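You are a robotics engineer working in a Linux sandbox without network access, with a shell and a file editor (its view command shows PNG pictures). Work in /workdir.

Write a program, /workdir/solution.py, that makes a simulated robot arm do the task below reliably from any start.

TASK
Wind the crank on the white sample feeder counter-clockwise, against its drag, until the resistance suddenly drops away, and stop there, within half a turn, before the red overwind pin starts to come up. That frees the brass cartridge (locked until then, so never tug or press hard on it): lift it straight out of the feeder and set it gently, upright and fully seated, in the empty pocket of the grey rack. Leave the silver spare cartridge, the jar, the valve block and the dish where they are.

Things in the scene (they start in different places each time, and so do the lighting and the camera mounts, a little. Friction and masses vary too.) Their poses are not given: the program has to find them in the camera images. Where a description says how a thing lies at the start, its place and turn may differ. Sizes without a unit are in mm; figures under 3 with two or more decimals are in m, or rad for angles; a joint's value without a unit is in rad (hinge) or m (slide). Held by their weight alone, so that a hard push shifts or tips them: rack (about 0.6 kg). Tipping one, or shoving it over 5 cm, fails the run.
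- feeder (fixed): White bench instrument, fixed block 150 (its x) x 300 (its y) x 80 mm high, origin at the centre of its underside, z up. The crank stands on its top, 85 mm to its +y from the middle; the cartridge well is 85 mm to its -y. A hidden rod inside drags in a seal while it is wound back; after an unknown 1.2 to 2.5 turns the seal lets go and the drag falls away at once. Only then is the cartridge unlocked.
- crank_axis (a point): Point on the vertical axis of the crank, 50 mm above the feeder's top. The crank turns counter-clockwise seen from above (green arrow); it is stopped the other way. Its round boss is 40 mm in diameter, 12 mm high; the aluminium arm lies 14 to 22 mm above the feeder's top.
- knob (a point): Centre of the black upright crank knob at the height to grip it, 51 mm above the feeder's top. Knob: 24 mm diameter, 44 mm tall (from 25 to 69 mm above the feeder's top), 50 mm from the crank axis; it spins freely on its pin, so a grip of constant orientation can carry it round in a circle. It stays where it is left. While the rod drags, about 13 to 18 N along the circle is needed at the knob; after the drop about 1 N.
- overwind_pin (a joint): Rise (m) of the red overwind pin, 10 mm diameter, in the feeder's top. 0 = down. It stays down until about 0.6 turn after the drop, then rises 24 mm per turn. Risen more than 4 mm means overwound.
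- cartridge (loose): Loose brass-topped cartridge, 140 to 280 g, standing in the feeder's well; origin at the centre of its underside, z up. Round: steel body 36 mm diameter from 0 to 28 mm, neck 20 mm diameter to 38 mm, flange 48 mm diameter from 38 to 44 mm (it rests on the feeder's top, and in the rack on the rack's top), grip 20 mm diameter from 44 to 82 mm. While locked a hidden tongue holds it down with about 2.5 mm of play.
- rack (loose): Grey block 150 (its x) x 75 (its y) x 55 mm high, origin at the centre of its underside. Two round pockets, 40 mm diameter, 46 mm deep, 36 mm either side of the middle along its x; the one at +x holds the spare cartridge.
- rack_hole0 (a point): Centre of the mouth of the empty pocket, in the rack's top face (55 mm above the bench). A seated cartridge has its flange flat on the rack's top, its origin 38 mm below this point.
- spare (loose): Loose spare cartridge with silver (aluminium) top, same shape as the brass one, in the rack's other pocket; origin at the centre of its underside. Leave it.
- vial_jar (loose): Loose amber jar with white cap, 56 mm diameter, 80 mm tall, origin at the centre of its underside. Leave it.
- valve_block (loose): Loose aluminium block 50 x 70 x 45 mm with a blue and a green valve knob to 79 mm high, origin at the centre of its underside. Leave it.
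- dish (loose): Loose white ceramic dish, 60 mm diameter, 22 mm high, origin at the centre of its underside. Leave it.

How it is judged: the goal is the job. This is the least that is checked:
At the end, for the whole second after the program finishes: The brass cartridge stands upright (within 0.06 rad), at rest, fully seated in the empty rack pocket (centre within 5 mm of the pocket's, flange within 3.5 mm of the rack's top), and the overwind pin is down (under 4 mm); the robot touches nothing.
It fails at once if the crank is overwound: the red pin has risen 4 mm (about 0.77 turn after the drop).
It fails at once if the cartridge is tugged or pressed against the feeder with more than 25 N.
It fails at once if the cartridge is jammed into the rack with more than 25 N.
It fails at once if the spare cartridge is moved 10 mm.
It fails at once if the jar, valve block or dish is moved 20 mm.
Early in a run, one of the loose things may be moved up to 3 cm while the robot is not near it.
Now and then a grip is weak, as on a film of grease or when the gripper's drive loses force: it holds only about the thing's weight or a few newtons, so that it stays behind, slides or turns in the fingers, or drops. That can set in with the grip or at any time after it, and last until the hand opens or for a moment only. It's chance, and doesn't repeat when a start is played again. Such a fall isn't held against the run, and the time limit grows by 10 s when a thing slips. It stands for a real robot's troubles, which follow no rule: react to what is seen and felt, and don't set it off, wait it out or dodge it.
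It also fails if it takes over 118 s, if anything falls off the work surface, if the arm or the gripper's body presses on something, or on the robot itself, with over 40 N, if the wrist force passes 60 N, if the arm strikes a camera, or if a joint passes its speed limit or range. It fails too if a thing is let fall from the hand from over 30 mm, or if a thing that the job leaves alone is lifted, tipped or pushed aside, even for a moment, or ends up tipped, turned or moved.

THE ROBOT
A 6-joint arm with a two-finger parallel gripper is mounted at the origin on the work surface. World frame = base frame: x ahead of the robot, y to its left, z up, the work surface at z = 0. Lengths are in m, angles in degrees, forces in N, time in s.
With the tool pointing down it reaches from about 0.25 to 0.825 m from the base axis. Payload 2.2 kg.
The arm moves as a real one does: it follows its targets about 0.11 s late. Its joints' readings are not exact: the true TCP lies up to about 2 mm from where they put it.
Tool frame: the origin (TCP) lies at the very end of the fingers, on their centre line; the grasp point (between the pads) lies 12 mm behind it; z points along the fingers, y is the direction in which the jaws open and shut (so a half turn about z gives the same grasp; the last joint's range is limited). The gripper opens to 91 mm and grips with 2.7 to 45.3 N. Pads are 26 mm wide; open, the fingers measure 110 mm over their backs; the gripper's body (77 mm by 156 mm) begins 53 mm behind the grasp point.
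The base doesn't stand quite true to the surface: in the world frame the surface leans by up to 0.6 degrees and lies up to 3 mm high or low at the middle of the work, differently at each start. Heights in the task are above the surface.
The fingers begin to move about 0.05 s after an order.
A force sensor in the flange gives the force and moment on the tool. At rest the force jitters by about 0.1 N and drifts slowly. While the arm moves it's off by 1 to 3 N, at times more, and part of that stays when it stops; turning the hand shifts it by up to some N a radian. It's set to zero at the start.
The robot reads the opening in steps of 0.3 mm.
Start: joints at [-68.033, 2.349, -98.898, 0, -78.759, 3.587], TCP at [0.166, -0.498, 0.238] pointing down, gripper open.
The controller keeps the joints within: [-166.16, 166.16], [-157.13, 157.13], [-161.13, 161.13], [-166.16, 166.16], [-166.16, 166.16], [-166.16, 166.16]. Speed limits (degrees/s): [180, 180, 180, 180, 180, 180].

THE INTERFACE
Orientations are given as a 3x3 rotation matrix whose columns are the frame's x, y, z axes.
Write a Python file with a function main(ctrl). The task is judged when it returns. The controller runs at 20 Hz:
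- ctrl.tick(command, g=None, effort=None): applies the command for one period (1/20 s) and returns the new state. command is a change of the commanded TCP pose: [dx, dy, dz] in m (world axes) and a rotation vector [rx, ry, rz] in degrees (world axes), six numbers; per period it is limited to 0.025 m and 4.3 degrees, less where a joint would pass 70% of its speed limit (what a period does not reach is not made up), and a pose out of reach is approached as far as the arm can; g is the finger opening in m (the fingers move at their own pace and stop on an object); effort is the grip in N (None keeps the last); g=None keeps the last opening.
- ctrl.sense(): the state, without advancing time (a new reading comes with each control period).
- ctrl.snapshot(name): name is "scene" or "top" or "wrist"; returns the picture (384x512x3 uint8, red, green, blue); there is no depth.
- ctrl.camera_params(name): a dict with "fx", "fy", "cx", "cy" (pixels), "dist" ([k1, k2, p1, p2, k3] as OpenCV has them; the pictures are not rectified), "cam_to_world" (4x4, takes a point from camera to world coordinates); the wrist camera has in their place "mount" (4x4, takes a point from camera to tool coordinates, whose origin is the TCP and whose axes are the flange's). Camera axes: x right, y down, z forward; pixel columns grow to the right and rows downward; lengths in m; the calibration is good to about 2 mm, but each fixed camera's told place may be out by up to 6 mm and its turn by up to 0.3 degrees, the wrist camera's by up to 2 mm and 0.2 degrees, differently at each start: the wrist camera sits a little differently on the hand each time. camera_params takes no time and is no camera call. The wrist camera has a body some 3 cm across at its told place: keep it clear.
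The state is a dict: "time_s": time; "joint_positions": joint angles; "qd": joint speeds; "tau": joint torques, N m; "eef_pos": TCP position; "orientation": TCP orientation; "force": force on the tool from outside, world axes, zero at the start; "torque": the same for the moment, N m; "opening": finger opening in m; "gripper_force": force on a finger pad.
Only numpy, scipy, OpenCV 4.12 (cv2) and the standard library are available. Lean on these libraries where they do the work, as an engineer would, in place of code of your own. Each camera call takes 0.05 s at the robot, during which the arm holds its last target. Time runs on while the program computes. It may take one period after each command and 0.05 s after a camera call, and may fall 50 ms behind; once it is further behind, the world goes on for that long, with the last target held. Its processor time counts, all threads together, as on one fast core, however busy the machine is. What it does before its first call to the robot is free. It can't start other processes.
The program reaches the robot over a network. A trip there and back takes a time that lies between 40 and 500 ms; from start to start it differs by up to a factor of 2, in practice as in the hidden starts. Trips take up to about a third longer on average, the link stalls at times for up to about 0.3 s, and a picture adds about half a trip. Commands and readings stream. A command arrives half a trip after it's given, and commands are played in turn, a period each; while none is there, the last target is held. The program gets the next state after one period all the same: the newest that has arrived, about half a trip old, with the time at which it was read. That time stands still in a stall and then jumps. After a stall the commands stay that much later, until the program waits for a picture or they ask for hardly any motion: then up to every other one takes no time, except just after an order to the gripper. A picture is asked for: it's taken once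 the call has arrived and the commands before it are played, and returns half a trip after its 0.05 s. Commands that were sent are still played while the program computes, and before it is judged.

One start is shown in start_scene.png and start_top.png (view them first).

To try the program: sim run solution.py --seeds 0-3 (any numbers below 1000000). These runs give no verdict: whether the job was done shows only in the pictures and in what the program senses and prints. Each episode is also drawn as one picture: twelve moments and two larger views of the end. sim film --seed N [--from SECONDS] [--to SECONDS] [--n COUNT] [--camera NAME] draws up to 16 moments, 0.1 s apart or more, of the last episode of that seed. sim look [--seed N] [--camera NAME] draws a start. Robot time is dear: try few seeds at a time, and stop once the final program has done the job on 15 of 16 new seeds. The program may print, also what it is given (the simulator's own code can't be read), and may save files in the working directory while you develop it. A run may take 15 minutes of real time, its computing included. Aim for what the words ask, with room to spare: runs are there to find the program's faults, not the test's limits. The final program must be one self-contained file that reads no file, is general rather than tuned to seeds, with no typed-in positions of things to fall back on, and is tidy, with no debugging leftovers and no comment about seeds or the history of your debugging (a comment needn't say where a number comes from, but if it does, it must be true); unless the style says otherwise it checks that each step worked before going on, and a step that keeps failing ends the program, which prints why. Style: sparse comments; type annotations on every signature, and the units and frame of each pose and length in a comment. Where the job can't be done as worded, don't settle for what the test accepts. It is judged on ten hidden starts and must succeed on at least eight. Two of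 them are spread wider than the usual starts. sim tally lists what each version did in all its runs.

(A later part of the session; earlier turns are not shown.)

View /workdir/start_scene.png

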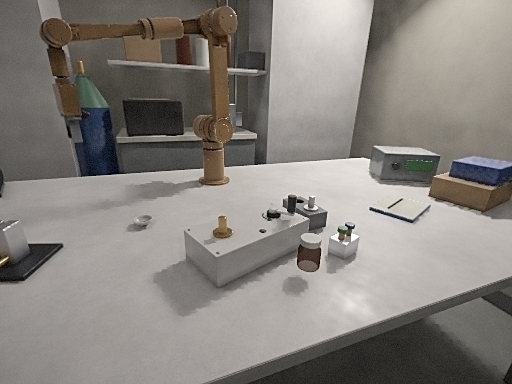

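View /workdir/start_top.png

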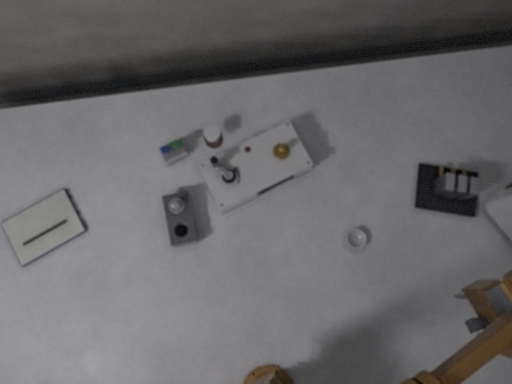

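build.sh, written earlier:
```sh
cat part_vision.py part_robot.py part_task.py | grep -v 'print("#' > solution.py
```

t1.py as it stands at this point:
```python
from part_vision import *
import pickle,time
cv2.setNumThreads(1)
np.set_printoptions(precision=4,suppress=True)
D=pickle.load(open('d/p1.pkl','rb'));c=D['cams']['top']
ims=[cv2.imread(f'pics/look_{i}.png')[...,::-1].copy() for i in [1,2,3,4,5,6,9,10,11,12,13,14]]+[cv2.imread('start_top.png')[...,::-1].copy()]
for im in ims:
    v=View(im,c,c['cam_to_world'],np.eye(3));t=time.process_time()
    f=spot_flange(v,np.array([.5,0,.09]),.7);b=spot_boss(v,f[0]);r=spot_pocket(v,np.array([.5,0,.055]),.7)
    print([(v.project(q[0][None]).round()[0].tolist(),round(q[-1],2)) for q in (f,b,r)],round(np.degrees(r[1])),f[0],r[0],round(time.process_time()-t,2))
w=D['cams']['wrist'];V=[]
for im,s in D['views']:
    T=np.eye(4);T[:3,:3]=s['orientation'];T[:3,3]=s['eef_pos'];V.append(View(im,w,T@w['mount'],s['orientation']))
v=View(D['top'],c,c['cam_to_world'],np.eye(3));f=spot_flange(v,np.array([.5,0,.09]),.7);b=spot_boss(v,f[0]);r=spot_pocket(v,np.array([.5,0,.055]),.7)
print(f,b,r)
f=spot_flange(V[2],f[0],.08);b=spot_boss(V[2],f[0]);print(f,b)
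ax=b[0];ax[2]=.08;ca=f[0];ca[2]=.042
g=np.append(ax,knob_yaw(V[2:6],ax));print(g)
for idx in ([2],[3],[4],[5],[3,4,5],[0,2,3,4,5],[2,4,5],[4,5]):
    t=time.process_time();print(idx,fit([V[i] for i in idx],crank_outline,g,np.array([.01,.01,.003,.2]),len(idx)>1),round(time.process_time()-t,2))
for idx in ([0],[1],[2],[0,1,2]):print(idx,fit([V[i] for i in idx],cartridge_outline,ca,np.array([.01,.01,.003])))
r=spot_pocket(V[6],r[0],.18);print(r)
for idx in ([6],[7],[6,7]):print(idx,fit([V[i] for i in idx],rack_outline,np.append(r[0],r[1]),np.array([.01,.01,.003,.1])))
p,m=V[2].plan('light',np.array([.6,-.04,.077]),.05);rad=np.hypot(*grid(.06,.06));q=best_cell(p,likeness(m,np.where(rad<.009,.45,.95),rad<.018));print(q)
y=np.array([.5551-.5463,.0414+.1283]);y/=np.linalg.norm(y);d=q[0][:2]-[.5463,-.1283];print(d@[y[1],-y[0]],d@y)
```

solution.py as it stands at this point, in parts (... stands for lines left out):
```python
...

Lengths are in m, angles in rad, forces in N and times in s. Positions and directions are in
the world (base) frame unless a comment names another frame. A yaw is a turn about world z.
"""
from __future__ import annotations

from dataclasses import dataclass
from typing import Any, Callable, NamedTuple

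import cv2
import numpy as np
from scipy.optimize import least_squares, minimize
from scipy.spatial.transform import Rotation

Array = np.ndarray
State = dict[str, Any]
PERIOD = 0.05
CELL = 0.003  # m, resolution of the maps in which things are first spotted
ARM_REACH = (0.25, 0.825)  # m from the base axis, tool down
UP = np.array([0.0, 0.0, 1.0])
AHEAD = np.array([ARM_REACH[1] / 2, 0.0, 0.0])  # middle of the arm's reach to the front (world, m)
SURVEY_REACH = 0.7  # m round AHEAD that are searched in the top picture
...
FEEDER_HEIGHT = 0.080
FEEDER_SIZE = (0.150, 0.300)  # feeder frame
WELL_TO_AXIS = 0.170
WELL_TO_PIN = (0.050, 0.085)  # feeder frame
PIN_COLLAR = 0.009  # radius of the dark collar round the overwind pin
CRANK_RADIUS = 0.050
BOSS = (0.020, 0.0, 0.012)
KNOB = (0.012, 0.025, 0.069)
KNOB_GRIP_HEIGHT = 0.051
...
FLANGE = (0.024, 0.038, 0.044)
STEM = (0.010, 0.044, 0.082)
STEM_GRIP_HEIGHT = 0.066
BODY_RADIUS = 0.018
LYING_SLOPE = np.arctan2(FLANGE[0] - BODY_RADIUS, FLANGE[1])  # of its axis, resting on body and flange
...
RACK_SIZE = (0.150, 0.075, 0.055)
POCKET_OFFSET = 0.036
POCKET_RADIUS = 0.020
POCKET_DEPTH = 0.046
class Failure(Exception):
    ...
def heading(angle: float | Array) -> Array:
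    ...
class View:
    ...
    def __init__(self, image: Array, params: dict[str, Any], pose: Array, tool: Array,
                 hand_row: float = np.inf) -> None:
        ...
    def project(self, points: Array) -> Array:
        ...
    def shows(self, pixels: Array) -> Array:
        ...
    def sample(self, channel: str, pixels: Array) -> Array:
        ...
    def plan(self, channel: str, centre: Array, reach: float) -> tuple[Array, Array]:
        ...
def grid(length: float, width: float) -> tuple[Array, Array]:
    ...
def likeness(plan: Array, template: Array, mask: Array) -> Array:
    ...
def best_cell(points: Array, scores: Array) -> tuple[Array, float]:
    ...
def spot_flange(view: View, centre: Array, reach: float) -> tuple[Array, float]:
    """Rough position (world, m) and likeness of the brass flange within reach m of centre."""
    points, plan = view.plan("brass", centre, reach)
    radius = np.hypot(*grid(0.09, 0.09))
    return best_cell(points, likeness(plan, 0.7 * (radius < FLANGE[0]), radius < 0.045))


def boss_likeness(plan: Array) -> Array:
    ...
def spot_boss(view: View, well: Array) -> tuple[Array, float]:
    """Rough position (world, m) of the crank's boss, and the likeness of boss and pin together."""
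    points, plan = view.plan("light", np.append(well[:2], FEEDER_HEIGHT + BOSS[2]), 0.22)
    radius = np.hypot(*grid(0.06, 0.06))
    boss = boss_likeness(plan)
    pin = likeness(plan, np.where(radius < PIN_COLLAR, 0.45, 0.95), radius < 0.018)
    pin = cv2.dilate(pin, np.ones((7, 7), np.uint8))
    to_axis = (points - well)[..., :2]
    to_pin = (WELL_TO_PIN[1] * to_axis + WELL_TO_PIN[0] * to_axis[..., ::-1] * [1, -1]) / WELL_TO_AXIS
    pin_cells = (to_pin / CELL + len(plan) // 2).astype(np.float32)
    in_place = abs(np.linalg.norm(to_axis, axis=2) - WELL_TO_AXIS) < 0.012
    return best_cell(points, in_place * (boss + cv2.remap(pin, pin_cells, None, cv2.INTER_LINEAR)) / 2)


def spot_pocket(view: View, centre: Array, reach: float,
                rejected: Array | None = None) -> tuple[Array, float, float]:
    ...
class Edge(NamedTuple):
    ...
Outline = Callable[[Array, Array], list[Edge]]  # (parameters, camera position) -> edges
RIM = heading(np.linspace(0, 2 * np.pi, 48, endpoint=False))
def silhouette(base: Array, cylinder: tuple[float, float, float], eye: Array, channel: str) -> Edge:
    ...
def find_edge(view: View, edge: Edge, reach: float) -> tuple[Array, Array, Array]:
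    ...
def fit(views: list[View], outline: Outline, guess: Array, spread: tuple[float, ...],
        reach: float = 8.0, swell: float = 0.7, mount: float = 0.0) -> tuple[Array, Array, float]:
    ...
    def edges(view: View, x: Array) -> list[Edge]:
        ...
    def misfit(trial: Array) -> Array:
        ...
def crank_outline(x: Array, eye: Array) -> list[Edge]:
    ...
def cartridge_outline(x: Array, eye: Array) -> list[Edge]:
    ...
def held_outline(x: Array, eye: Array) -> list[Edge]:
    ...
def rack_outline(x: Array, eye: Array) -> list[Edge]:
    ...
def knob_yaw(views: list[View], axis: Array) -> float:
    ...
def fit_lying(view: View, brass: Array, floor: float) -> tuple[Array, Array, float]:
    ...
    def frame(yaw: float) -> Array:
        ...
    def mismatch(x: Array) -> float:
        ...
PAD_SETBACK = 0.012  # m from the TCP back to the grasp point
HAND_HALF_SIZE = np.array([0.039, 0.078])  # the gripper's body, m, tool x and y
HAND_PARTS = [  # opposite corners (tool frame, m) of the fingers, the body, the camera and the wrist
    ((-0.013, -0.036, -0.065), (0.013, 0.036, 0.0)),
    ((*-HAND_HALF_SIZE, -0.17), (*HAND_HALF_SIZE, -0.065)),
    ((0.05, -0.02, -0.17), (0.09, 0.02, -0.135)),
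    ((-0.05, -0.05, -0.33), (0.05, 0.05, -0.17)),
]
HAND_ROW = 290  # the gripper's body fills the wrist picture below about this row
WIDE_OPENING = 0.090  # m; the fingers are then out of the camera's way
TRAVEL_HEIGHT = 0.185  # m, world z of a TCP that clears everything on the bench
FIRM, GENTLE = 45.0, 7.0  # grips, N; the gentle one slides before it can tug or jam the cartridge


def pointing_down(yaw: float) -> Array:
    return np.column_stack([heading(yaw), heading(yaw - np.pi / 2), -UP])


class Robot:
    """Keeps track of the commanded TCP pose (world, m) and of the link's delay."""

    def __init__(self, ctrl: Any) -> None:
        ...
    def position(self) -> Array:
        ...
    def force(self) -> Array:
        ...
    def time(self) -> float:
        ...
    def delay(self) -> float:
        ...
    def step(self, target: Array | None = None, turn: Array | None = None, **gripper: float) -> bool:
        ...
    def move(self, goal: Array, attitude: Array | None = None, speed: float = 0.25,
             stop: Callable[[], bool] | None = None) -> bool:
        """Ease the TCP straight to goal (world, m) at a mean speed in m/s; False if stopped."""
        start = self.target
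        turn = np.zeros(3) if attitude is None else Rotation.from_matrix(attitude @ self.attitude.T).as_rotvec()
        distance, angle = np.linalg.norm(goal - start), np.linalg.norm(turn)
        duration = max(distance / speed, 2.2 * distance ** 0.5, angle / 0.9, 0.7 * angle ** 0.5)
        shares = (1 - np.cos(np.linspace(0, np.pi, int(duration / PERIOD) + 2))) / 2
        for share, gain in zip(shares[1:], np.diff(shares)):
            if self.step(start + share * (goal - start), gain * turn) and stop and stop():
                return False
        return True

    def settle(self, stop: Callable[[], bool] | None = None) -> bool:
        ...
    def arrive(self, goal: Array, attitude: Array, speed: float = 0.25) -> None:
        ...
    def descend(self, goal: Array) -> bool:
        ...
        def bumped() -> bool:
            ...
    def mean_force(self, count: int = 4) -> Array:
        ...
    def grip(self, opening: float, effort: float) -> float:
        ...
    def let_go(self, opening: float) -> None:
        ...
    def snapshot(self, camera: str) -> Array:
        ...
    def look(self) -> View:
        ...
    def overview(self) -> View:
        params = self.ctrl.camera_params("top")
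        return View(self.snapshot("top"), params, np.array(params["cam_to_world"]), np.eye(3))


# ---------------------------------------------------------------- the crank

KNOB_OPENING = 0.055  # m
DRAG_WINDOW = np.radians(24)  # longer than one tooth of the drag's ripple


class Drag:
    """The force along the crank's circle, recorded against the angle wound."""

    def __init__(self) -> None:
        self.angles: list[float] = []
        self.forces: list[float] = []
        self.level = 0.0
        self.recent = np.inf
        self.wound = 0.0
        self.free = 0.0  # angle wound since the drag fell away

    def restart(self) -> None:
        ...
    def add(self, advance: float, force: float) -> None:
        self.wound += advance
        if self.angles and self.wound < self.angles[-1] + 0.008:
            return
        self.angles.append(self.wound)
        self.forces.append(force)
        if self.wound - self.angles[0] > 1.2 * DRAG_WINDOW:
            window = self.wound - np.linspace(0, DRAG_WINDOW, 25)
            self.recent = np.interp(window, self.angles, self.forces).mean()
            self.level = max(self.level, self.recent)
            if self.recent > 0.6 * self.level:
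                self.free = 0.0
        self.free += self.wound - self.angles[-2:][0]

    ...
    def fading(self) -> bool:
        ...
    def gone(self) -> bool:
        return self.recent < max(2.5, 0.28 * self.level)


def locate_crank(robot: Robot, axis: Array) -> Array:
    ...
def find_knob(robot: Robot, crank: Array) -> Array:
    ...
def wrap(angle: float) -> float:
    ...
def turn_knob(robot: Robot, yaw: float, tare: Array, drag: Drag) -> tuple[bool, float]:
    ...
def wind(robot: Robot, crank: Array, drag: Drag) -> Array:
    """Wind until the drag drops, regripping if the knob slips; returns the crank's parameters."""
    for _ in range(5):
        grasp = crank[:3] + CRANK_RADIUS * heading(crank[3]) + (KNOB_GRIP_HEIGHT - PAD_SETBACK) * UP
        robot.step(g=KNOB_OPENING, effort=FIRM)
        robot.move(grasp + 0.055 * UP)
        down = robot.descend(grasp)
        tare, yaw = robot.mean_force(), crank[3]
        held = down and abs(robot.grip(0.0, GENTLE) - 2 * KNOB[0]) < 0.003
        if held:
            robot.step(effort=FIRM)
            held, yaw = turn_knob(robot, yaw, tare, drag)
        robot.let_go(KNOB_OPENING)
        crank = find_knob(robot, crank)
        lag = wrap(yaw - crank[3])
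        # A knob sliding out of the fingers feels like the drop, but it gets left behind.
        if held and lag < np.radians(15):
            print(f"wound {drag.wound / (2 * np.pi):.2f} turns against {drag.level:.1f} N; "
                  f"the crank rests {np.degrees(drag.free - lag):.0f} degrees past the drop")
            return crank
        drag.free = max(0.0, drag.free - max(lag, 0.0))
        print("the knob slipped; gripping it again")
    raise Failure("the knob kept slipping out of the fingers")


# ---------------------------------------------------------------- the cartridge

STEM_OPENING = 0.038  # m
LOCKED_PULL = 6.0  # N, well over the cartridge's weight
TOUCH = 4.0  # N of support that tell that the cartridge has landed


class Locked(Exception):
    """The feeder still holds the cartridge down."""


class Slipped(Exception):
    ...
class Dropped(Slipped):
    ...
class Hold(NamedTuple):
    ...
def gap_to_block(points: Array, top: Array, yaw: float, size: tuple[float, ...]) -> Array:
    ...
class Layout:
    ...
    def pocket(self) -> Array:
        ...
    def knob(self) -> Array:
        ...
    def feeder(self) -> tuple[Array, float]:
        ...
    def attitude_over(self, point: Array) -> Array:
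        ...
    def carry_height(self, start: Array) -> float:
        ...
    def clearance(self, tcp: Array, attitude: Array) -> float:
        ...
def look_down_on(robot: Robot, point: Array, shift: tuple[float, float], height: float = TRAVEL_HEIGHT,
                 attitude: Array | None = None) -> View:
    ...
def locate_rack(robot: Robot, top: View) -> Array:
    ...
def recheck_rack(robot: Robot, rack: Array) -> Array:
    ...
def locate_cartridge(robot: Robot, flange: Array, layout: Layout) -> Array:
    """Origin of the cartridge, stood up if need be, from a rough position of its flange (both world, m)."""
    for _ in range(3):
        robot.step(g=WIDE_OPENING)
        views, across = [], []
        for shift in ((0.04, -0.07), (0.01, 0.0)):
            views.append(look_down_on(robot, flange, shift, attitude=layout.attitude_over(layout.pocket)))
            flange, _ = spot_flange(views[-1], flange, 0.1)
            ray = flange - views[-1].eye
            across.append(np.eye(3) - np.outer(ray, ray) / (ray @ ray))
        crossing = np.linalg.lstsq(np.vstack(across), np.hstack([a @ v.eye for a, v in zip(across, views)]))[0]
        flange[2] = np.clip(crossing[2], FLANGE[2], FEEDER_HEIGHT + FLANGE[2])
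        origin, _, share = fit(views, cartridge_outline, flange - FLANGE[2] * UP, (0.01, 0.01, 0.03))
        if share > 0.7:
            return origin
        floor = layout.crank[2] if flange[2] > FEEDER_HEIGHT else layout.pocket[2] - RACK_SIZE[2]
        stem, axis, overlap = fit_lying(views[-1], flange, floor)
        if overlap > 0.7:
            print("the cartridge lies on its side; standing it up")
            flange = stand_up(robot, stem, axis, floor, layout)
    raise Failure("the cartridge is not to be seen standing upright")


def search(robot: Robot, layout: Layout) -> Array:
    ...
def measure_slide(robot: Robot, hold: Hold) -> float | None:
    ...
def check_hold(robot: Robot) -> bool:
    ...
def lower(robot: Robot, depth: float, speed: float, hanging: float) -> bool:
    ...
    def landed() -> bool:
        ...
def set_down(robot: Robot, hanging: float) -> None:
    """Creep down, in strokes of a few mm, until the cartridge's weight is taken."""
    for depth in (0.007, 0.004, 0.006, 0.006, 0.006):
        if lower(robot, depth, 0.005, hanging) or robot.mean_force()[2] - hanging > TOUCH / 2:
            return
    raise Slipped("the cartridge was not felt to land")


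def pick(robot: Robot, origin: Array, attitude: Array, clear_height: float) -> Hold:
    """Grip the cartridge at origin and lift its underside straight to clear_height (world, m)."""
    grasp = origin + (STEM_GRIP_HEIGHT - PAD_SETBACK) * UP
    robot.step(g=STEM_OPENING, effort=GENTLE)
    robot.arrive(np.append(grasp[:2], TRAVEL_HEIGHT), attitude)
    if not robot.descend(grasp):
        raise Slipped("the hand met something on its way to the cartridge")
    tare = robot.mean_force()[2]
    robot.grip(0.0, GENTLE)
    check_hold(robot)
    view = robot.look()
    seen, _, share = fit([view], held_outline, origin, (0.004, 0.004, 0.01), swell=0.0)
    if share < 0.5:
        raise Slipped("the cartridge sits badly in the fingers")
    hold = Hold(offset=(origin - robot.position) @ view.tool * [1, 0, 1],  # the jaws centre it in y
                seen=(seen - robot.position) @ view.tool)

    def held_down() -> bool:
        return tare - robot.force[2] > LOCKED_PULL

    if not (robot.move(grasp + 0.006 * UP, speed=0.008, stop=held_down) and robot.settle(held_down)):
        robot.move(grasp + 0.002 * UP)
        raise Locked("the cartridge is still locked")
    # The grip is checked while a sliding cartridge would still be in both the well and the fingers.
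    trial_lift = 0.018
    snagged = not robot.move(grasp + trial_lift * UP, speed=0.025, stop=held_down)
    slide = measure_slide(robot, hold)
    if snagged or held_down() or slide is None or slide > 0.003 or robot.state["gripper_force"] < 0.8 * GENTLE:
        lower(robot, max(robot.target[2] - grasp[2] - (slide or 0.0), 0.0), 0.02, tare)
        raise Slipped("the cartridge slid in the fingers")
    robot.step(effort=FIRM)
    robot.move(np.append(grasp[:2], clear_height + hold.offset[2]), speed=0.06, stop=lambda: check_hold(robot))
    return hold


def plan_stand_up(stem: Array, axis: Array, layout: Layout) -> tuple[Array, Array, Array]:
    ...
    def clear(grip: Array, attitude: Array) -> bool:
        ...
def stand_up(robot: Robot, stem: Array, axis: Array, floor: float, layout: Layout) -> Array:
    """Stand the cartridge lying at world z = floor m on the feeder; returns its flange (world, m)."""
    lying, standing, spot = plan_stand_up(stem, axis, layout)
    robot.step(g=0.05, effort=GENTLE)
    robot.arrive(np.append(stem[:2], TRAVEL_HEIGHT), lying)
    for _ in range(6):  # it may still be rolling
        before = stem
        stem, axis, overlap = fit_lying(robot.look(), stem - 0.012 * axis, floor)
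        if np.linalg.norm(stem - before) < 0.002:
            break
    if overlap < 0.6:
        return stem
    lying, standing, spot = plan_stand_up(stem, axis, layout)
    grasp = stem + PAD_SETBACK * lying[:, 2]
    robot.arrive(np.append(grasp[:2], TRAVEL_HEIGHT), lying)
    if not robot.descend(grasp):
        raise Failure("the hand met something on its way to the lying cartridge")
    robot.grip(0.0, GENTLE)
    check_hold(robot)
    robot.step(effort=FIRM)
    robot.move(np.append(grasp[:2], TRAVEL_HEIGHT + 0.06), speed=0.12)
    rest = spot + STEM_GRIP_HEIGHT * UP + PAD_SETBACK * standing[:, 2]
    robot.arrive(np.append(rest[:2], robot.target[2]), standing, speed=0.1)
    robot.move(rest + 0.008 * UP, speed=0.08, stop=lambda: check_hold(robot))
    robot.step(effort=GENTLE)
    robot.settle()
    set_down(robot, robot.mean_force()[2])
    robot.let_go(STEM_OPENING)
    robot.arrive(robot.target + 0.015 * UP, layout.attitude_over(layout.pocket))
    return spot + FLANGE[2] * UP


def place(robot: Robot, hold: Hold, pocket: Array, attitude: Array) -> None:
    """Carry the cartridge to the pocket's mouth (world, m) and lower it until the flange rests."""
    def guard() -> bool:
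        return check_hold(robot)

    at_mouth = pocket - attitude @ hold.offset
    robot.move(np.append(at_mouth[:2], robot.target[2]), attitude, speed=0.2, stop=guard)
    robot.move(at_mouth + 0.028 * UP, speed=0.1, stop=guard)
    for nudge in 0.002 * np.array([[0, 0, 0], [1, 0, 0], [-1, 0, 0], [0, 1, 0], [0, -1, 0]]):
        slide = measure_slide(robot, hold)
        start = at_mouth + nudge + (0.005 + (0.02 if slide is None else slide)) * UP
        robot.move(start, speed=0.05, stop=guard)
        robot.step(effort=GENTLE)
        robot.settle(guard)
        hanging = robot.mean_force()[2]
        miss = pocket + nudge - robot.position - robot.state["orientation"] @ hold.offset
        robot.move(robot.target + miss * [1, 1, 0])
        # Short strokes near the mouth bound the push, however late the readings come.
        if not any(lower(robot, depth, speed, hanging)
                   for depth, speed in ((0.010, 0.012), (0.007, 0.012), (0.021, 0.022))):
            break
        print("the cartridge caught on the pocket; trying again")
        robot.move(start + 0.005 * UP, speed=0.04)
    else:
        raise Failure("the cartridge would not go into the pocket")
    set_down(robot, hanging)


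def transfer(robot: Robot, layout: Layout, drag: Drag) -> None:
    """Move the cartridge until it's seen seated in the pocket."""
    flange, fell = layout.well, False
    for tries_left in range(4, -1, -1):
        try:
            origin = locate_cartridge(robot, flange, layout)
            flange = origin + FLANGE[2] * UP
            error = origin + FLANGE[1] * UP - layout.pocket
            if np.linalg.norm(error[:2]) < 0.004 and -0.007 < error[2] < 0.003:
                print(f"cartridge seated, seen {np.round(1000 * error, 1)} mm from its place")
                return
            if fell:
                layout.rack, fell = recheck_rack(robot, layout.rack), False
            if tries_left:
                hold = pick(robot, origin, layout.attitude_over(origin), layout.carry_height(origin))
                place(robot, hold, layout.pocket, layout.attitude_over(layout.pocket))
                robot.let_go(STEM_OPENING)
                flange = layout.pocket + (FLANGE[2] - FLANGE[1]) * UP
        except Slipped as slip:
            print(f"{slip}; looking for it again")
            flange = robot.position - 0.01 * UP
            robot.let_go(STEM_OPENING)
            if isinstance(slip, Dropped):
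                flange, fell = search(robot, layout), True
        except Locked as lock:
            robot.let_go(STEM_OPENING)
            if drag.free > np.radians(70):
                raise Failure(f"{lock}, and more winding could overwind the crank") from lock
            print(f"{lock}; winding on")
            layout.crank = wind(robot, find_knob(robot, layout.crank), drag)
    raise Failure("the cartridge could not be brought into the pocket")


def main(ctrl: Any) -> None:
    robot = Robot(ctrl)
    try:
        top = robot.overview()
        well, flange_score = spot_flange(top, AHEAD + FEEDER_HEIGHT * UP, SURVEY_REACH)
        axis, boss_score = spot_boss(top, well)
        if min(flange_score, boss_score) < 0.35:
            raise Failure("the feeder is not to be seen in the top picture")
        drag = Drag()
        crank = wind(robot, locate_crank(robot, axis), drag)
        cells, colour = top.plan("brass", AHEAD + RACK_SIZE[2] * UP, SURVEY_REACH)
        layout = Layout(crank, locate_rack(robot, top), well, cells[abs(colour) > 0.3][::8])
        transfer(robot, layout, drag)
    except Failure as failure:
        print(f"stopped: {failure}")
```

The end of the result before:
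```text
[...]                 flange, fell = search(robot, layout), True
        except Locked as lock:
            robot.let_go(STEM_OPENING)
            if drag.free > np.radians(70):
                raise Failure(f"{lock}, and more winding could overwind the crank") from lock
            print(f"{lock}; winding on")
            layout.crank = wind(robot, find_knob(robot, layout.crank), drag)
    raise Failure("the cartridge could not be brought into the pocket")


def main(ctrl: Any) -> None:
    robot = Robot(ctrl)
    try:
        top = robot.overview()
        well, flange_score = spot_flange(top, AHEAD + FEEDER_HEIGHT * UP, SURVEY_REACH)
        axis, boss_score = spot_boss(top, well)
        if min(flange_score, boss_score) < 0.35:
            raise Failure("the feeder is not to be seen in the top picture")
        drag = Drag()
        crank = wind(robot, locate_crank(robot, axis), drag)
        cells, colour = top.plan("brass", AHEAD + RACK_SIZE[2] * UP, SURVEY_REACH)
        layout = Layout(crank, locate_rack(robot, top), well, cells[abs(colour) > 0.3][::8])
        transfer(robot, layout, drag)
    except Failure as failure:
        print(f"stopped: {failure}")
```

```bash
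cd /workdir; python3 - <<'E'
def rep(s,a,b,n=1):
    assert s.count(a)==n,(s.count(a),a); return s.replace(a,b)
s=open('part_vision.py').read()
s=rep(s,'''    return best_cell(points, likeness(plan, 0.7 * (radius < FLANGE[0]), radius < 0.045))''','''    in_full_view = cv2.erode(view.plan("light", centre, reach)[1], np.ones((21, 21), np.uint8)) > 0
    return best_cell(points, in_full_view * likeness(plan, 0.7 * (radius < FLANGE[0]), radius < 0.045))''')
s=rep(s,"from typing","from functools import partial\nfrom typing")
s=rep(s,"(world, m) of the crank's boss, and the likeness of boss and pin together.","of the boss from that of the well (both world, m), and its and the pin's likeness.")
s=rep(s,'''"""Rough position (world, m) and likeness of the brass flange within reach m of centre."""''','''"""Rough position and likeness of the brass flange within reach m of centre (both world, m)."""''')
open('part_vision.py','w').write(s)
s=open('part_robot.py').read()
s=rep(s,'''        turn = np.zeros(3) if attitude is None else Rotation.from_matrix(attitude @ self.attitude.T).as_rotvec()
''','''        attitude = self.attitude if attitude is None else attitude
        turn = Rotation.from_matrix(attitude @ self.attitude.T).as_rotvec()
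''')
s=rep(s,"def pointing_down(yaw: float) -> Array:\n",'def pointing_down(yaw: float) -> Array:\n    """An attitude: the tool\'s axes as columns, in the world frame."""\n')
open('part_robot.py','w').write(s)
s=open('part_task.py').read()
s=rep(s,"DRAG_WINDOW =","EARLIEST_DROP = 2 * np.pi  # the seal holds for at least 1.2 turns\nDRAG_WINDOW =")
s=rep(s,'''        self.free += self.wound - self.angles[-2:][0]
''','''        if self.wound > EARLIEST_DROP and len(self.angles) > 1:
            self.free += self.wound - self.angles[-2]
''')
s=rep(s,"        return self.recent < max(2.5","        return self.wound > EARLIEST_DROP and self.recent < max(2.5")
s=rep(s,"        self.level = 0.0\n        self.recent = np.inf\n","        self.recent = np.inf  # mean over the last DRAG_WINDOW\n        self.level = 0.0  # the highest such mean\n")
s=rep(s,"robot.move(grasp + 0.055 * UP)","robot.arrive(grasp + 0.055 * UP, pointing_down(0.0))")
s=rep(s,"robot.step(g=KNOB_OPENING, effort=FIRM)","robot.step(g=KNOB_OPENING, effort=GENTLE)")
s=rep(s,"hanging > TOUCH / 2","hanging > UNLOADED")
s=rep(s,"TOUCH = 4.0  # N of support that tell that the cartridge has landed\n","TOUCH = 4.0  # N of support that tell, on the move, that the cartridge has landed\nUNLOADED = 1.2  # N; the same at rest, just under the lightest cartridge's weight\n")
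s=rep(s,'''    robot.move(np.append(grasp[:2], clear_height + hold.offset[2]), speed=0.06, stop=lambda: check_hold(robot))
''','''    lifted = np.append(grasp[:2], clear_height + hold.offset[2])
    robot.move(lifted, speed=0.06, stop=partial(check_hold, robot))
''')
s=rep(s,"stop=lambda: check_hold(robot)","stop=partial(check_hold, robot)")
s=rep(s,'''    def guard() -> bool:
        return check_hold(robot)

''','''    guard = partial(check_hold, robot)
''')
s=rep(s,'''    if snagged or held_down() or slide is None or slide > 0.003 or robot.state["gripper_force"] < 0.8 * GENTLE:
''','''    limp = robot.state["gripper_force"] < 0.8 * GENTLE
    if snagged or held_down() or limp or slide is None or slide > 0.003:
''')
s=rep(s,'''        crossing = np.linalg.lstsq(np.vstack(across), np.hstack([a @ v.eye for a, v in zip(across, views)]))[0]
''','''        eyes = np.hstack([a @ view.eye for a, view in zip(across, views)])
        crossing = np.linalg.lstsq(np.vstack(across), eyes, rcond=None)[0]
''')
s=rep(s,'''            if fell:
                layout.rack, fell = recheck_rack(robot, layout.rack), False
''','')
s=rep(s,'''            error = origin''','''            if fell:
                layout.rack, fell = recheck_rack(robot, layout.rack), False
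            error = origin''')
s=rep(s,"-0.007 < error[2] < 0.003","error[2] < 0.003")
s=rep(s,'''    robot = Robot(ctrl)
    try:''','''    cv2.setNumThreads(1)
    robot = Robot(ctrl)
    try:''')
open('part_task.py','w').write(s)
E
sh build.sh; awk 'length>110{print FNR": "length}' solution.py; sim run solution.py --seeds 100-103
```

```text
seed 100: ran (64.47 s, 1.84 s of it while the program computed)
  peaks (forces smoothed over 0.04 s; joint_speed as a share of its limit): {'wrist_N': 19.59, 'joint_speed': 0.45}
  printed:
    wound 1.98 turns against 9.3 N; the crank rests 61 degrees past the drop
    cartridge seated, seen [ 0.4 -0.7 -2. ] mm from its place
seed 101: ran (68.2 s, 2.01 s of it while the program computed)
  peaks (forces smoothed over 0.04 s; joint_speed as a share of its limit): {'wrist_N': 19.38, 'joint_speed': 0.45}
  printed:
    wound 2.40 turns against 10.0 N; the crank rests 40 degrees past the drop
    cartridge seated, seen [-0.4  0.1 -3.2] mm from its place
seed 102: ran (63.89 s, 1.97 s of it while the program computed)
  peaks (forces smoothed over 0.04 s; joint_speed as a share of its limit): {'wrist_N': 16.94, 'joint_speed': 0.45}
  printed:
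    wound 1.84 turns against 9.6 N; the crank rests 46 degrees past the drop
    cartridge seated, seen [-0.1  0.2 -0.7] mm from its place
seed 103: ran (54.96 s, 2.06 s of it while the program computed)
  peaks (forces smoothed over 0.04 s; joint_speed as a share of its limit): {'wrist_N': 21.51, 'joint_speed': 0.45}
  printed:
    wound 1.35 turns against 9.3 N; the crank rests 50 degrees past the drop
    cartridge seated, seen [ 0.3 -0.5 -1.8] mm from its place
seed 100 drawn, picture: /workdir/pics/film_20_100.png
seed 101 drawn, picture: /workdir/pics/film_20_101.png
seed 102 drawn, picture: /workdir/pics/film_20_102.png
seed 103 drawn, picture: /workdir/pics/film_20_103.png
4 run
```

View /workdir/pics/film_20_101.png

```bash
cd /workdir; sim run solution.py --seeds 104-109
```

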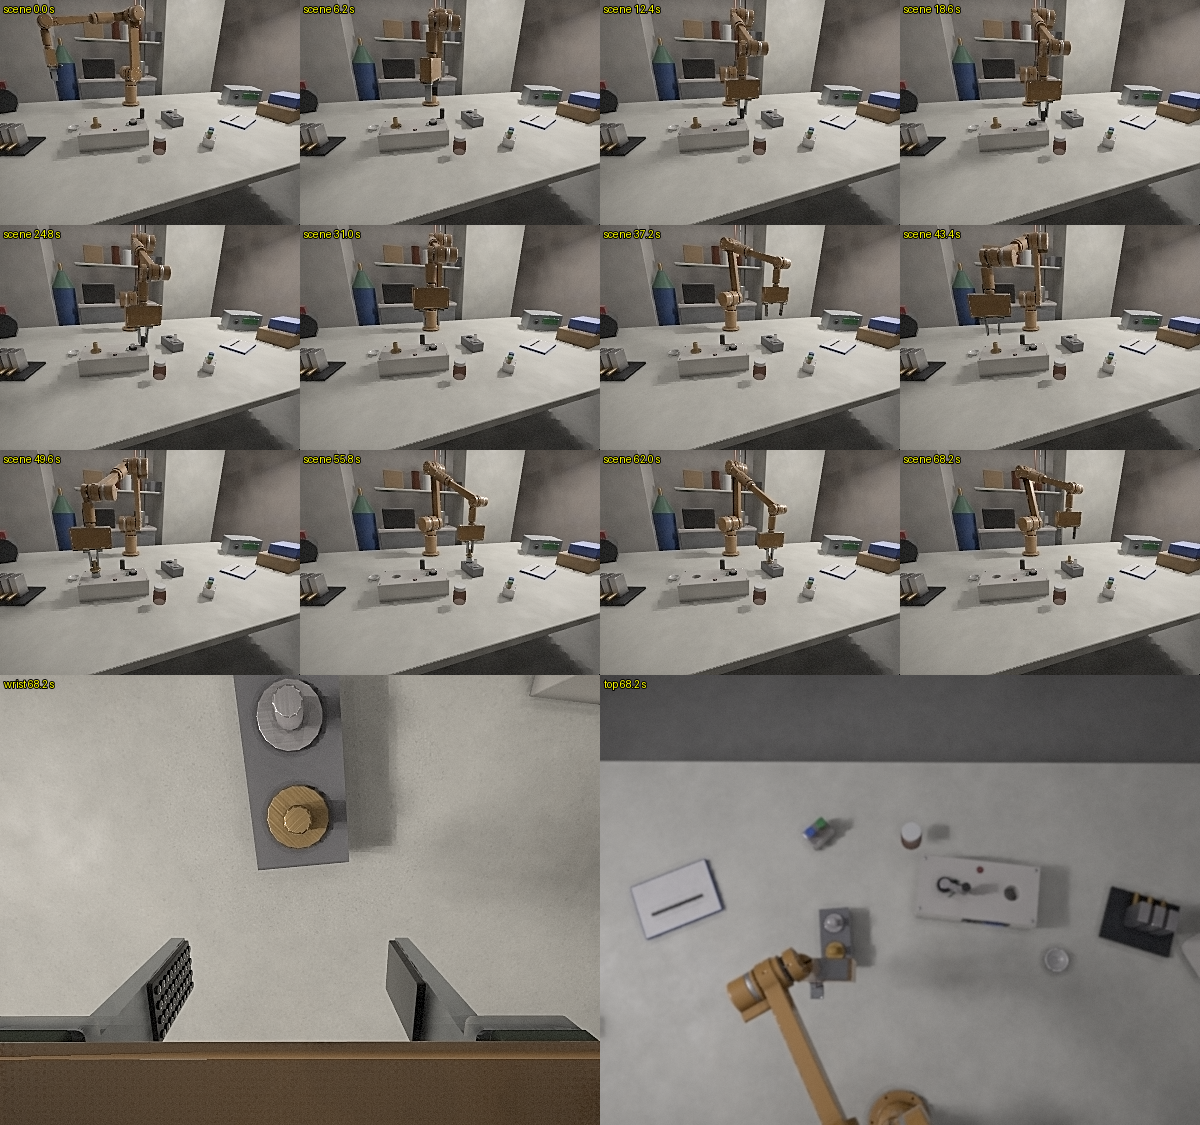

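```text
seed 104: ran (82.76 s, 1.89 s of it while the program computed)
  peaks (forces smoothed over 0.04 s; joint_speed as a share of its limit): {'wrist_N': 17.82, 'joint_speed': 0.45}
  printed:
    wound 2.16 turns against 9.7 N; the crank rests 55 degrees past the drop
    the cartridge slid in the fingers; looking for it again
    the cartridge slid in the fingers; looking for it again
    cartridge seated, seen [ 0.  -0.1 -1.6] mm from its place
seed 105: ran (60.13 s, 1.82 s of it while the program computed)
  peaks (forces smoothed over 0.04 s; joint_speed as a share of its limit): {'wrist_N': 20.24, 'joint_speed': 0.45}
  printed:
    wound 1.49 turns against 9.6 N; the crank rests 62 degrees past the drop
    cartridge seated, seen [-0.  -0.1 -1.7] mm from its place
seed 106: ran (60.22 s, 1.87 s of it while the program computed)
  peaks (forces smoothed over 0.04 s; joint_speed as a share of its limit): {'wrist_N': 22.1, 'joint_speed': 0.45}
  printed:
    wound 1.45 turns against 9.3 N; the crank rests 50 degrees past the drop
    cartridge seated, seen [-0.3  0.4 -1.7] mm from its place
seed 107: ran (56.58 s, 1.8 s of it while the program computed)
  peaks (forces smoothed over 0.04 s; joint_speed as a share of its limit): {'wrist_N': 21.18, 'joint_speed': 0.45}
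  printed:
    wound 1.34 turns against 9.2 N; the crank rests 46 degrees past the drop
    cartridge seated, seen [-0.   0.5 -0.9] mm from its place
seed 108: ran (59.98 s, 2.05 s of it while the program computed)
  peaks (forces smoothed over 0.04 s; joint_speed as a share of its limit): {'wrist_N': 23.08, 'joint_speed': 0.45}
  printed:
    wound 1.34 turns against 9.3 N; the crank rests 47 degrees past the drop
    cartridge seated, seen [-0.3 -1.  -5.2] mm from its place
seed 109: ran (57.38 s, 1.76 s of it while the program computed)
  peaks (forces smoothed over 0.04 s; joint_speed as a share of its limit): {'wrist_N': 17.55, 'joint_speed': 0.45}
  printed:
    wound 1.46 turns against 9.7 N; the crank rests 52 degrees past the drop
    cartridge seated, seen [ 0.5 -0.2 -0.8] mm from its place
seed 104 drawn, picture: /workdir/pics/film_26_104.png
seed 105 drawn, picture: /workdir/pics/film_26_105.png
seed 106 drawn, picture: /workdir/pics/film_26_106.png
seed 107 drawn, picture: /workdir/pics/film_26_107.png
seed 108 drawn, picture: /workdir/pics/film_26_108.png
seed 109 drawn, picture: /workdir/pics/film_26_109.png
6 run
```

```bash
cd /workdir; sim film --seed 104 --from 44 --to 68 --n 16 --camera wrist
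```

```text
picture: /workdir/pics/part_2_104.png
```

View /workdir/pics/part_2_104.png

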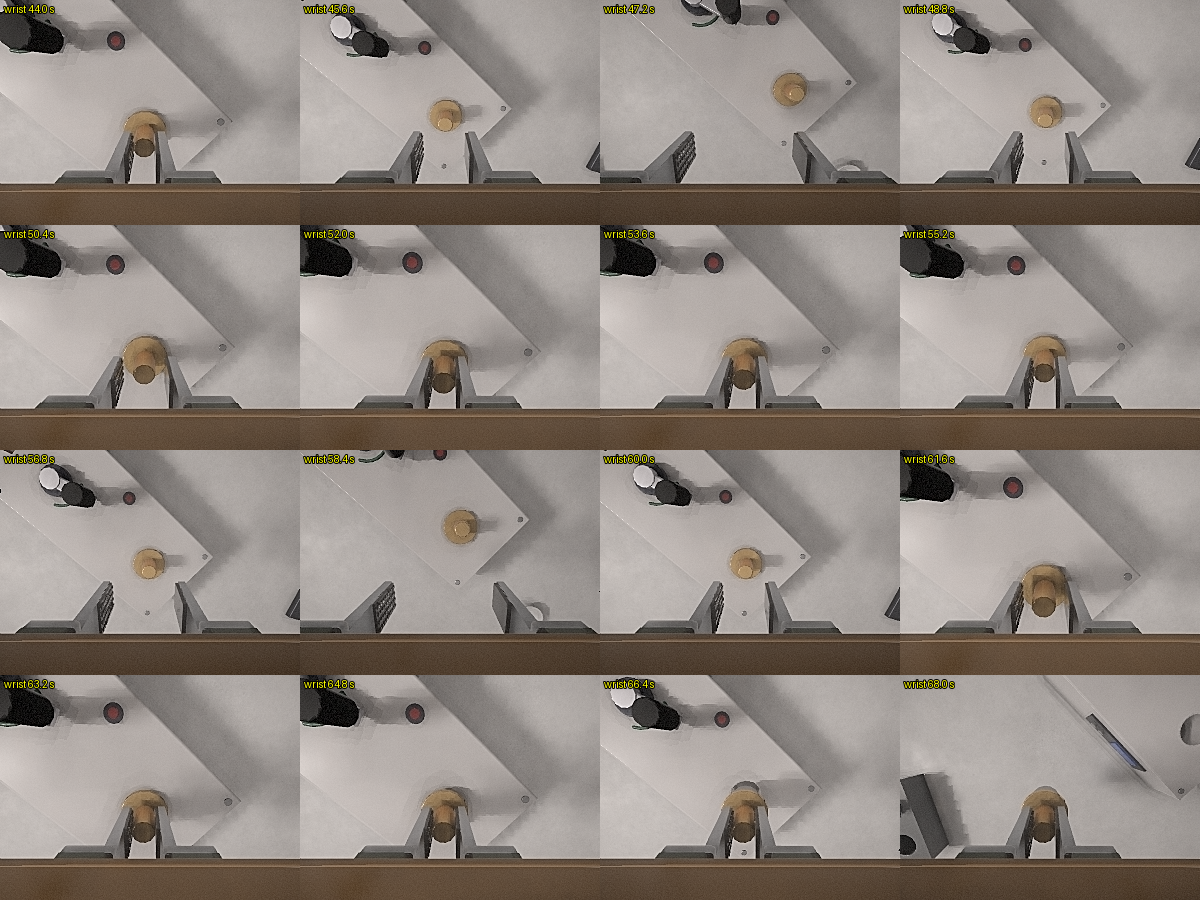

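```bash
cd /workdir; sim run solution.py --seeds 104; sim run solution.py --seeds 110-115
```

```text
seed 104: ran (61.43 s, 1.84 s of it while the program computed)
  peaks (forces smoothed over 0.04 s; joint_speed as a share of its limit): {'wrist_N': 17.69, 'joint_speed': 0.45}
  printed:
    wound 2.18 turns against 9.7 N; the crank rests 46 degrees past the drop
    cartridge seated, seen [ 0.1 -0.2 -1.6] mm from its place
seed 104 drawn, picture: /workdir/pics/film_27_104.png
1 run
seed 110: ran (65.03 s, 1.87 s of it while the program computed)
  peaks (forces smoothed over 0.04 s; joint_speed as a share of its limit): {'wrist_N': 19.89, 'joint_speed': 0.45}
  printed:
    wound 2.32 turns against 9.5 N; the crank rests 50 degrees past the drop
    cartridge seated, seen [ 0.6 -0.1 -1.3] mm from its place
seed 111: ran (57.73 s, 1.95 s of it while the program computed)
  peaks (forces smoothed over 0.04 s; joint_speed as a share of its limit): {'wrist_N': 20.91, 'joint_speed': 0.44}
  printed:
    wound 1.35 turns against 9.3 N; the crank rests 49 degrees past the drop
    cartridge seated, seen [-0.  -0.4 -2.9] mm from its place
seed 112: ran (60.83 s, 1.9 s of it while the program computed)
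  peaks (forces smoothed over 0.04 s; joint_speed as a share of its limit): {'wrist_N': 19.06, 'joint_speed': 0.45}
  printed:
    wound 1.88 turns against 9.7 N; the crank rests 41 degrees past the drop
    cartridge seated, seen [ 0.2 -0.5 -2.1] mm from its place
seed 113: ran (67.32 s, 1.94 s of it while the program computed)
  peaks (forces smoothed over 0.04 s; joint_speed as a share of its limit): {'wrist_N': 19.54, 'joint_speed': 0.45}
  printed:
    wound 2.52 turns against 9.4 N; the crank rests 40 degrees past the drop
    cartridge seated, seen [-0.3 -0.7 -3.1] mm from its place
seed 114: ran (92.0 s, 2.02 s of it while the program computed)
  peaks (forces smoothed over 0.04 s; joint_speed as a share of its limit): {'wrist_N': 22.7, 'joint_speed': 0.45}
  printed:
    wound 2.04 turns against 9.8 N; the crank rests 62 degrees past the drop
    the cartridge slid in the fingers; looking for it again
    the cartridge slid in the fingers; looking for it again
    cartridge seated, seen [ 0.  -1.  -4.9] mm from its place
seed 115: ran (55.79 s, 2.07 s of it while the program computed)
  peaks (forces smoothed over 0.04 s; joint_speed as a share of its limit): {'wrist_N': 20.14, 'joint_speed': 0.45}
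  printed:
    wound 1.39 turns against 9.5 N; the crank rests 44 degrees past the drop
    cartridge seated, seen [ 0.1  0.1 -0.6] mm from its place
seed 110 drawn, picture: /workdir/pics/film_33_110.png
seed 111 drawn, picture: /workdir/pics/film_33_111.png
seed 112 drawn, picture: /workdir/pics/film_33_112.png
seed 113 drawn, picture: /workdir/pics/film_33_113.png
seed 114 drawn, picture: /workdir/pics/film_33_114.png
seed 115 drawn, picture: /workdir/pics/film_33_115.png
6 run
```

```bash
cd /workdir; python3 - <<'E'
import cv2,glob,numpy as np,ast
T=[]
for s in range(100,116):
    im=cv2.imread(sorted(glob.glob(f'pics/film_*_{s}.png'))[0])
    z=lambda a:cv2.resize(a[95:190,40:250],(310,140),interpolation=cv2.INTER_CUBIC)
    t=np.hstack([np.vstack([z(im[:225,:300]),z(im[450:675,900:])]),im[675:955,215:385]])
    cv2.putText(t,str(s),(4,132),0,.5,(0,255,255));T.append(t)
cv2.imwrite('s.png',np.vstack([np.hstack(T[i:i+4]) for i in range(0,16,4)]))
for n in ast.walk(ast.parse(open('solution.py').read())):
    if isinstance(n,ast.Lambda) or isinstance(n,ast.FunctionDef) and (n.returns is None or any(a.annotation is None and a.arg!='self' for a in n.args.args)): print('unannotated',n.lineno)
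E
grep -nE 'seed|pickle|open\(|"#' solution.py; p=$(sim film --seed 114 --from 45 --to 75 --n 16 --camera wrist | awk '{print $2}'); cp $p m.png; sim tally
```

View /workdir/s.png

View /workdir/m.png

```text
version 1, p0.py: 1 runs, on seeds 1; peak wrist force 1 N, highest fall 0 mm, largest shift of a thing to be left alone 0 mm
version 2, p1.py: 1 runs, on seeds 1; peak wrist force 1 N, highest fall 0 mm, largest shift of a thing to be left alone 0 mm
version 3, dev.py: 1 runs, on seeds 1; peak wrist force 26 N, highest fall 0 mm, largest shift of a thing to be left alone 0 mm
version 4, dev.py: 2 runs, on seeds 2-3; peak wrist force 20 N, highest fall 0 mm, largest shift of a thing to be left alone 0 mm
version 5, dev.py: 4 runs, on seeds 4-7; peak wrist force 36 N, highest fall 1 mm, largest shift of a thing to be left alone 0 mm
version 6, devf.py: 2 runs, on seeds 8-9; peak wrist force 20 N, highest fall 48 mm, largest shift of a thing to be left alone 0 mm
version 7, devf.py: 2 runs, on seeds 10-11; peak wrist force 22 N, highest fall 119 mm, largest shift of a thing to be left alone 1 mm
version 8, devf.py: 1 runs, on seeds 10; peak wrist force 19 N, highest fall 84 mm, largest shift of a thing to be left alone 0 mm
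version 9, devf.py: 2 runs, on seeds 12-13; peak wrist force 22 N, highest fall 95 mm, largest shift of a thing to be left alone 0 mm
version 10, solution.py as it stands: 17 runs, on seeds 100-115; peak wrist force 23 N, highest fall 0 mm, largest shift of a thing to be left alone 0 mm
```

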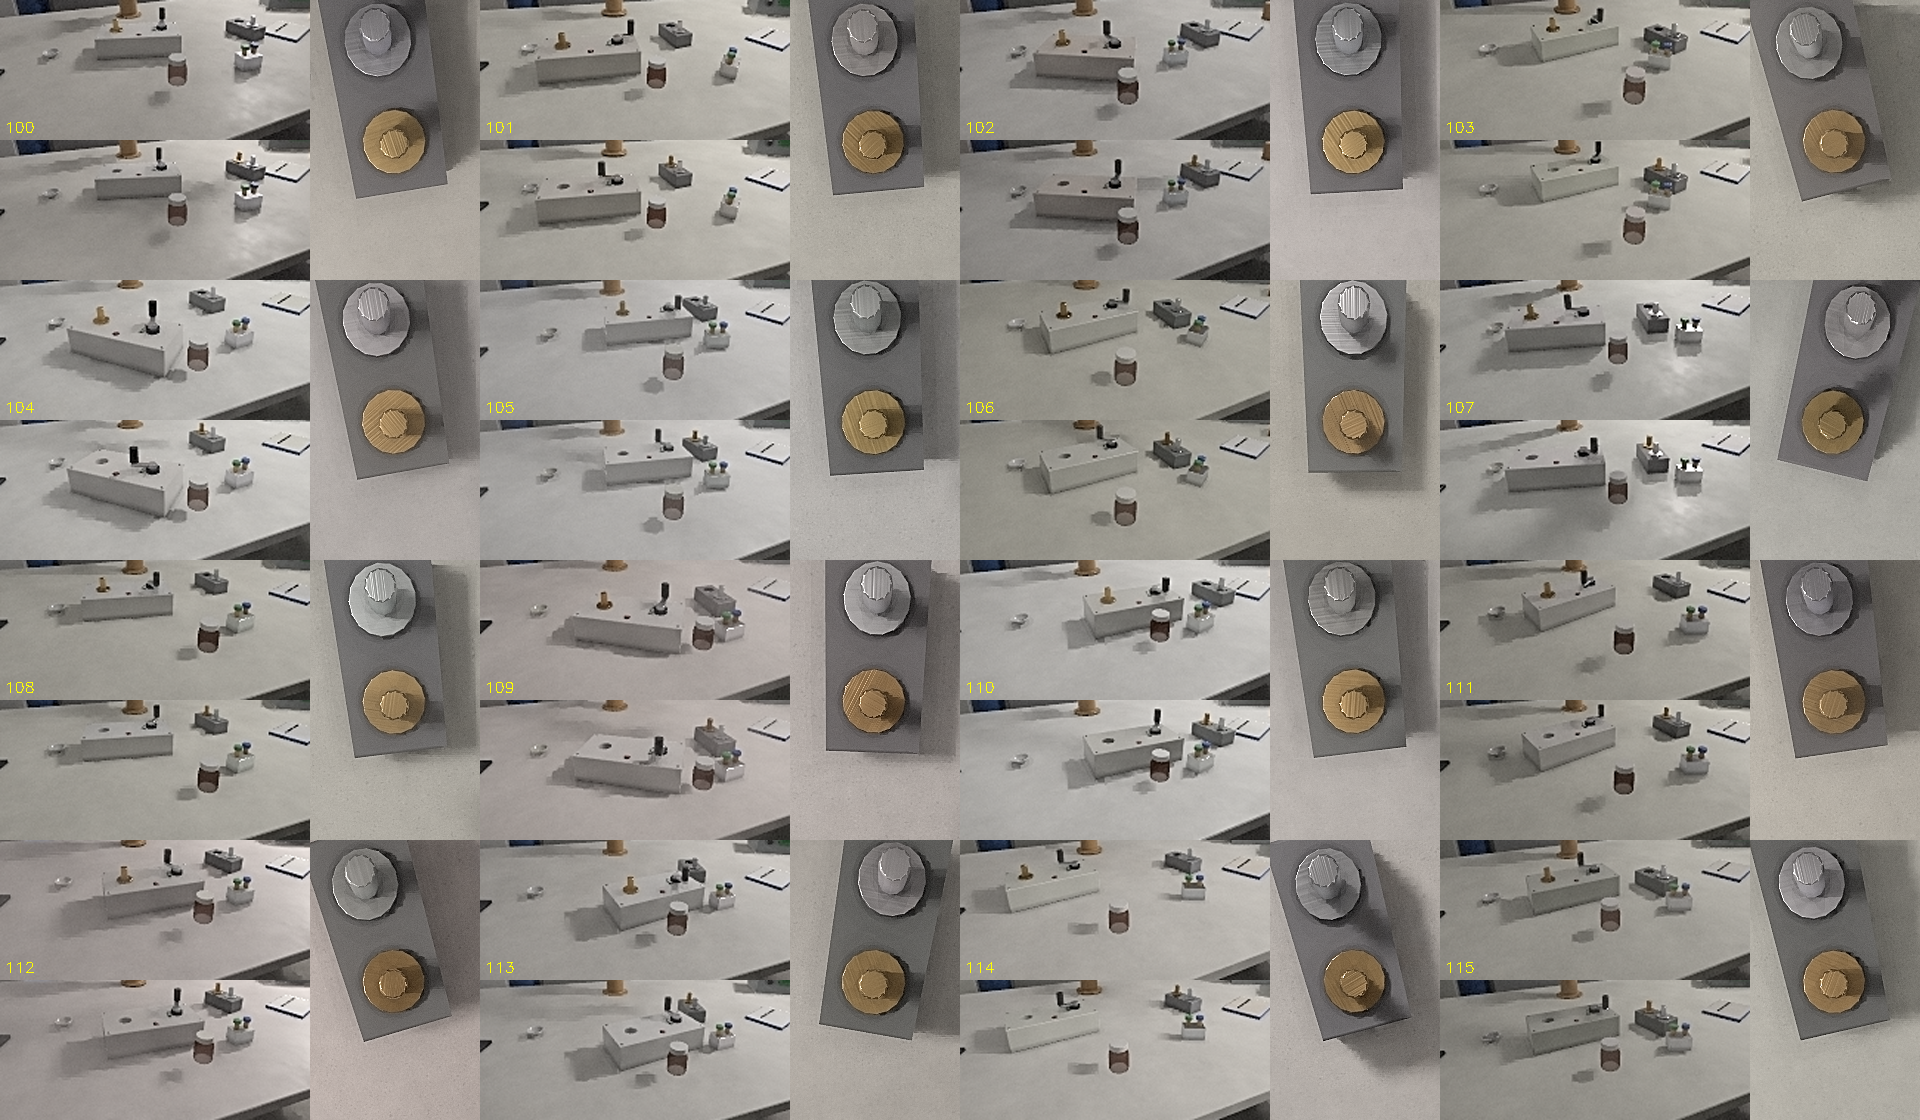

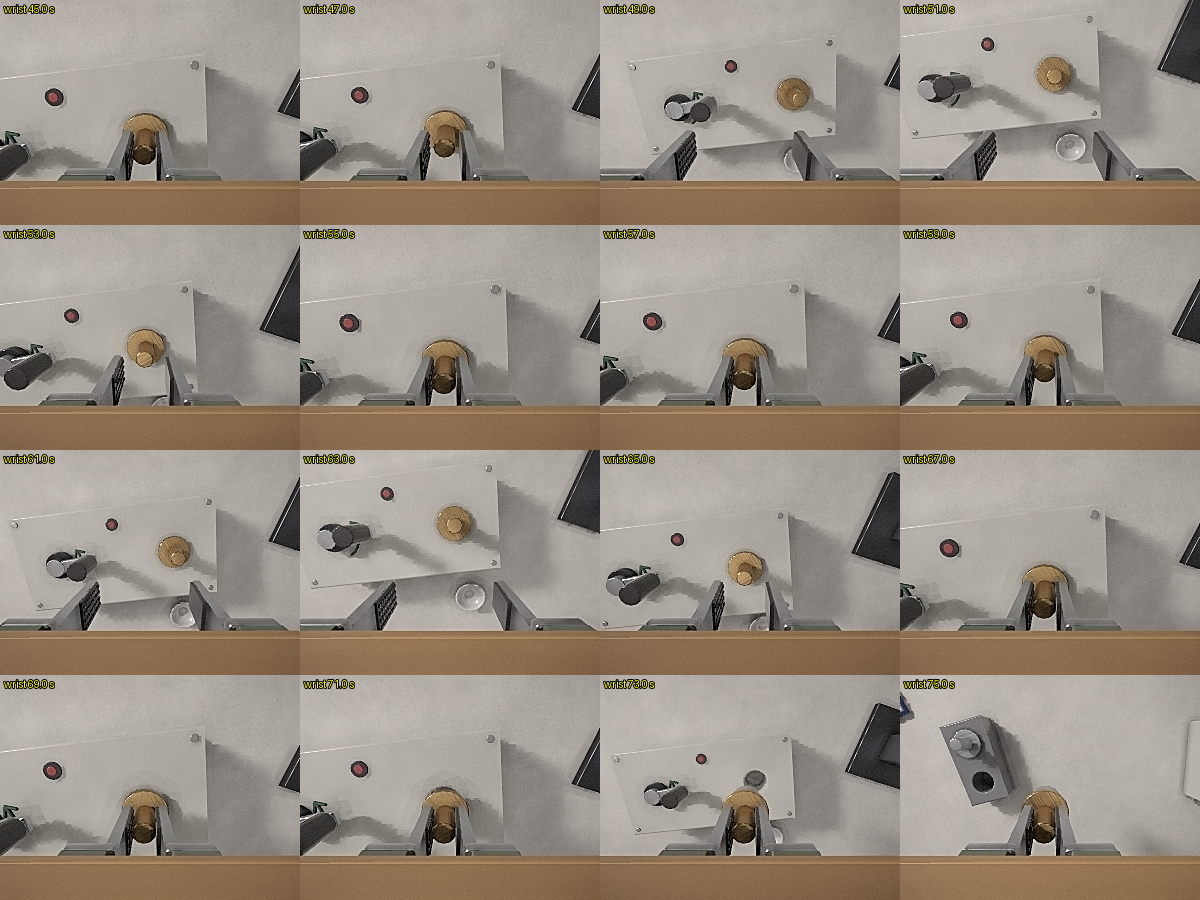

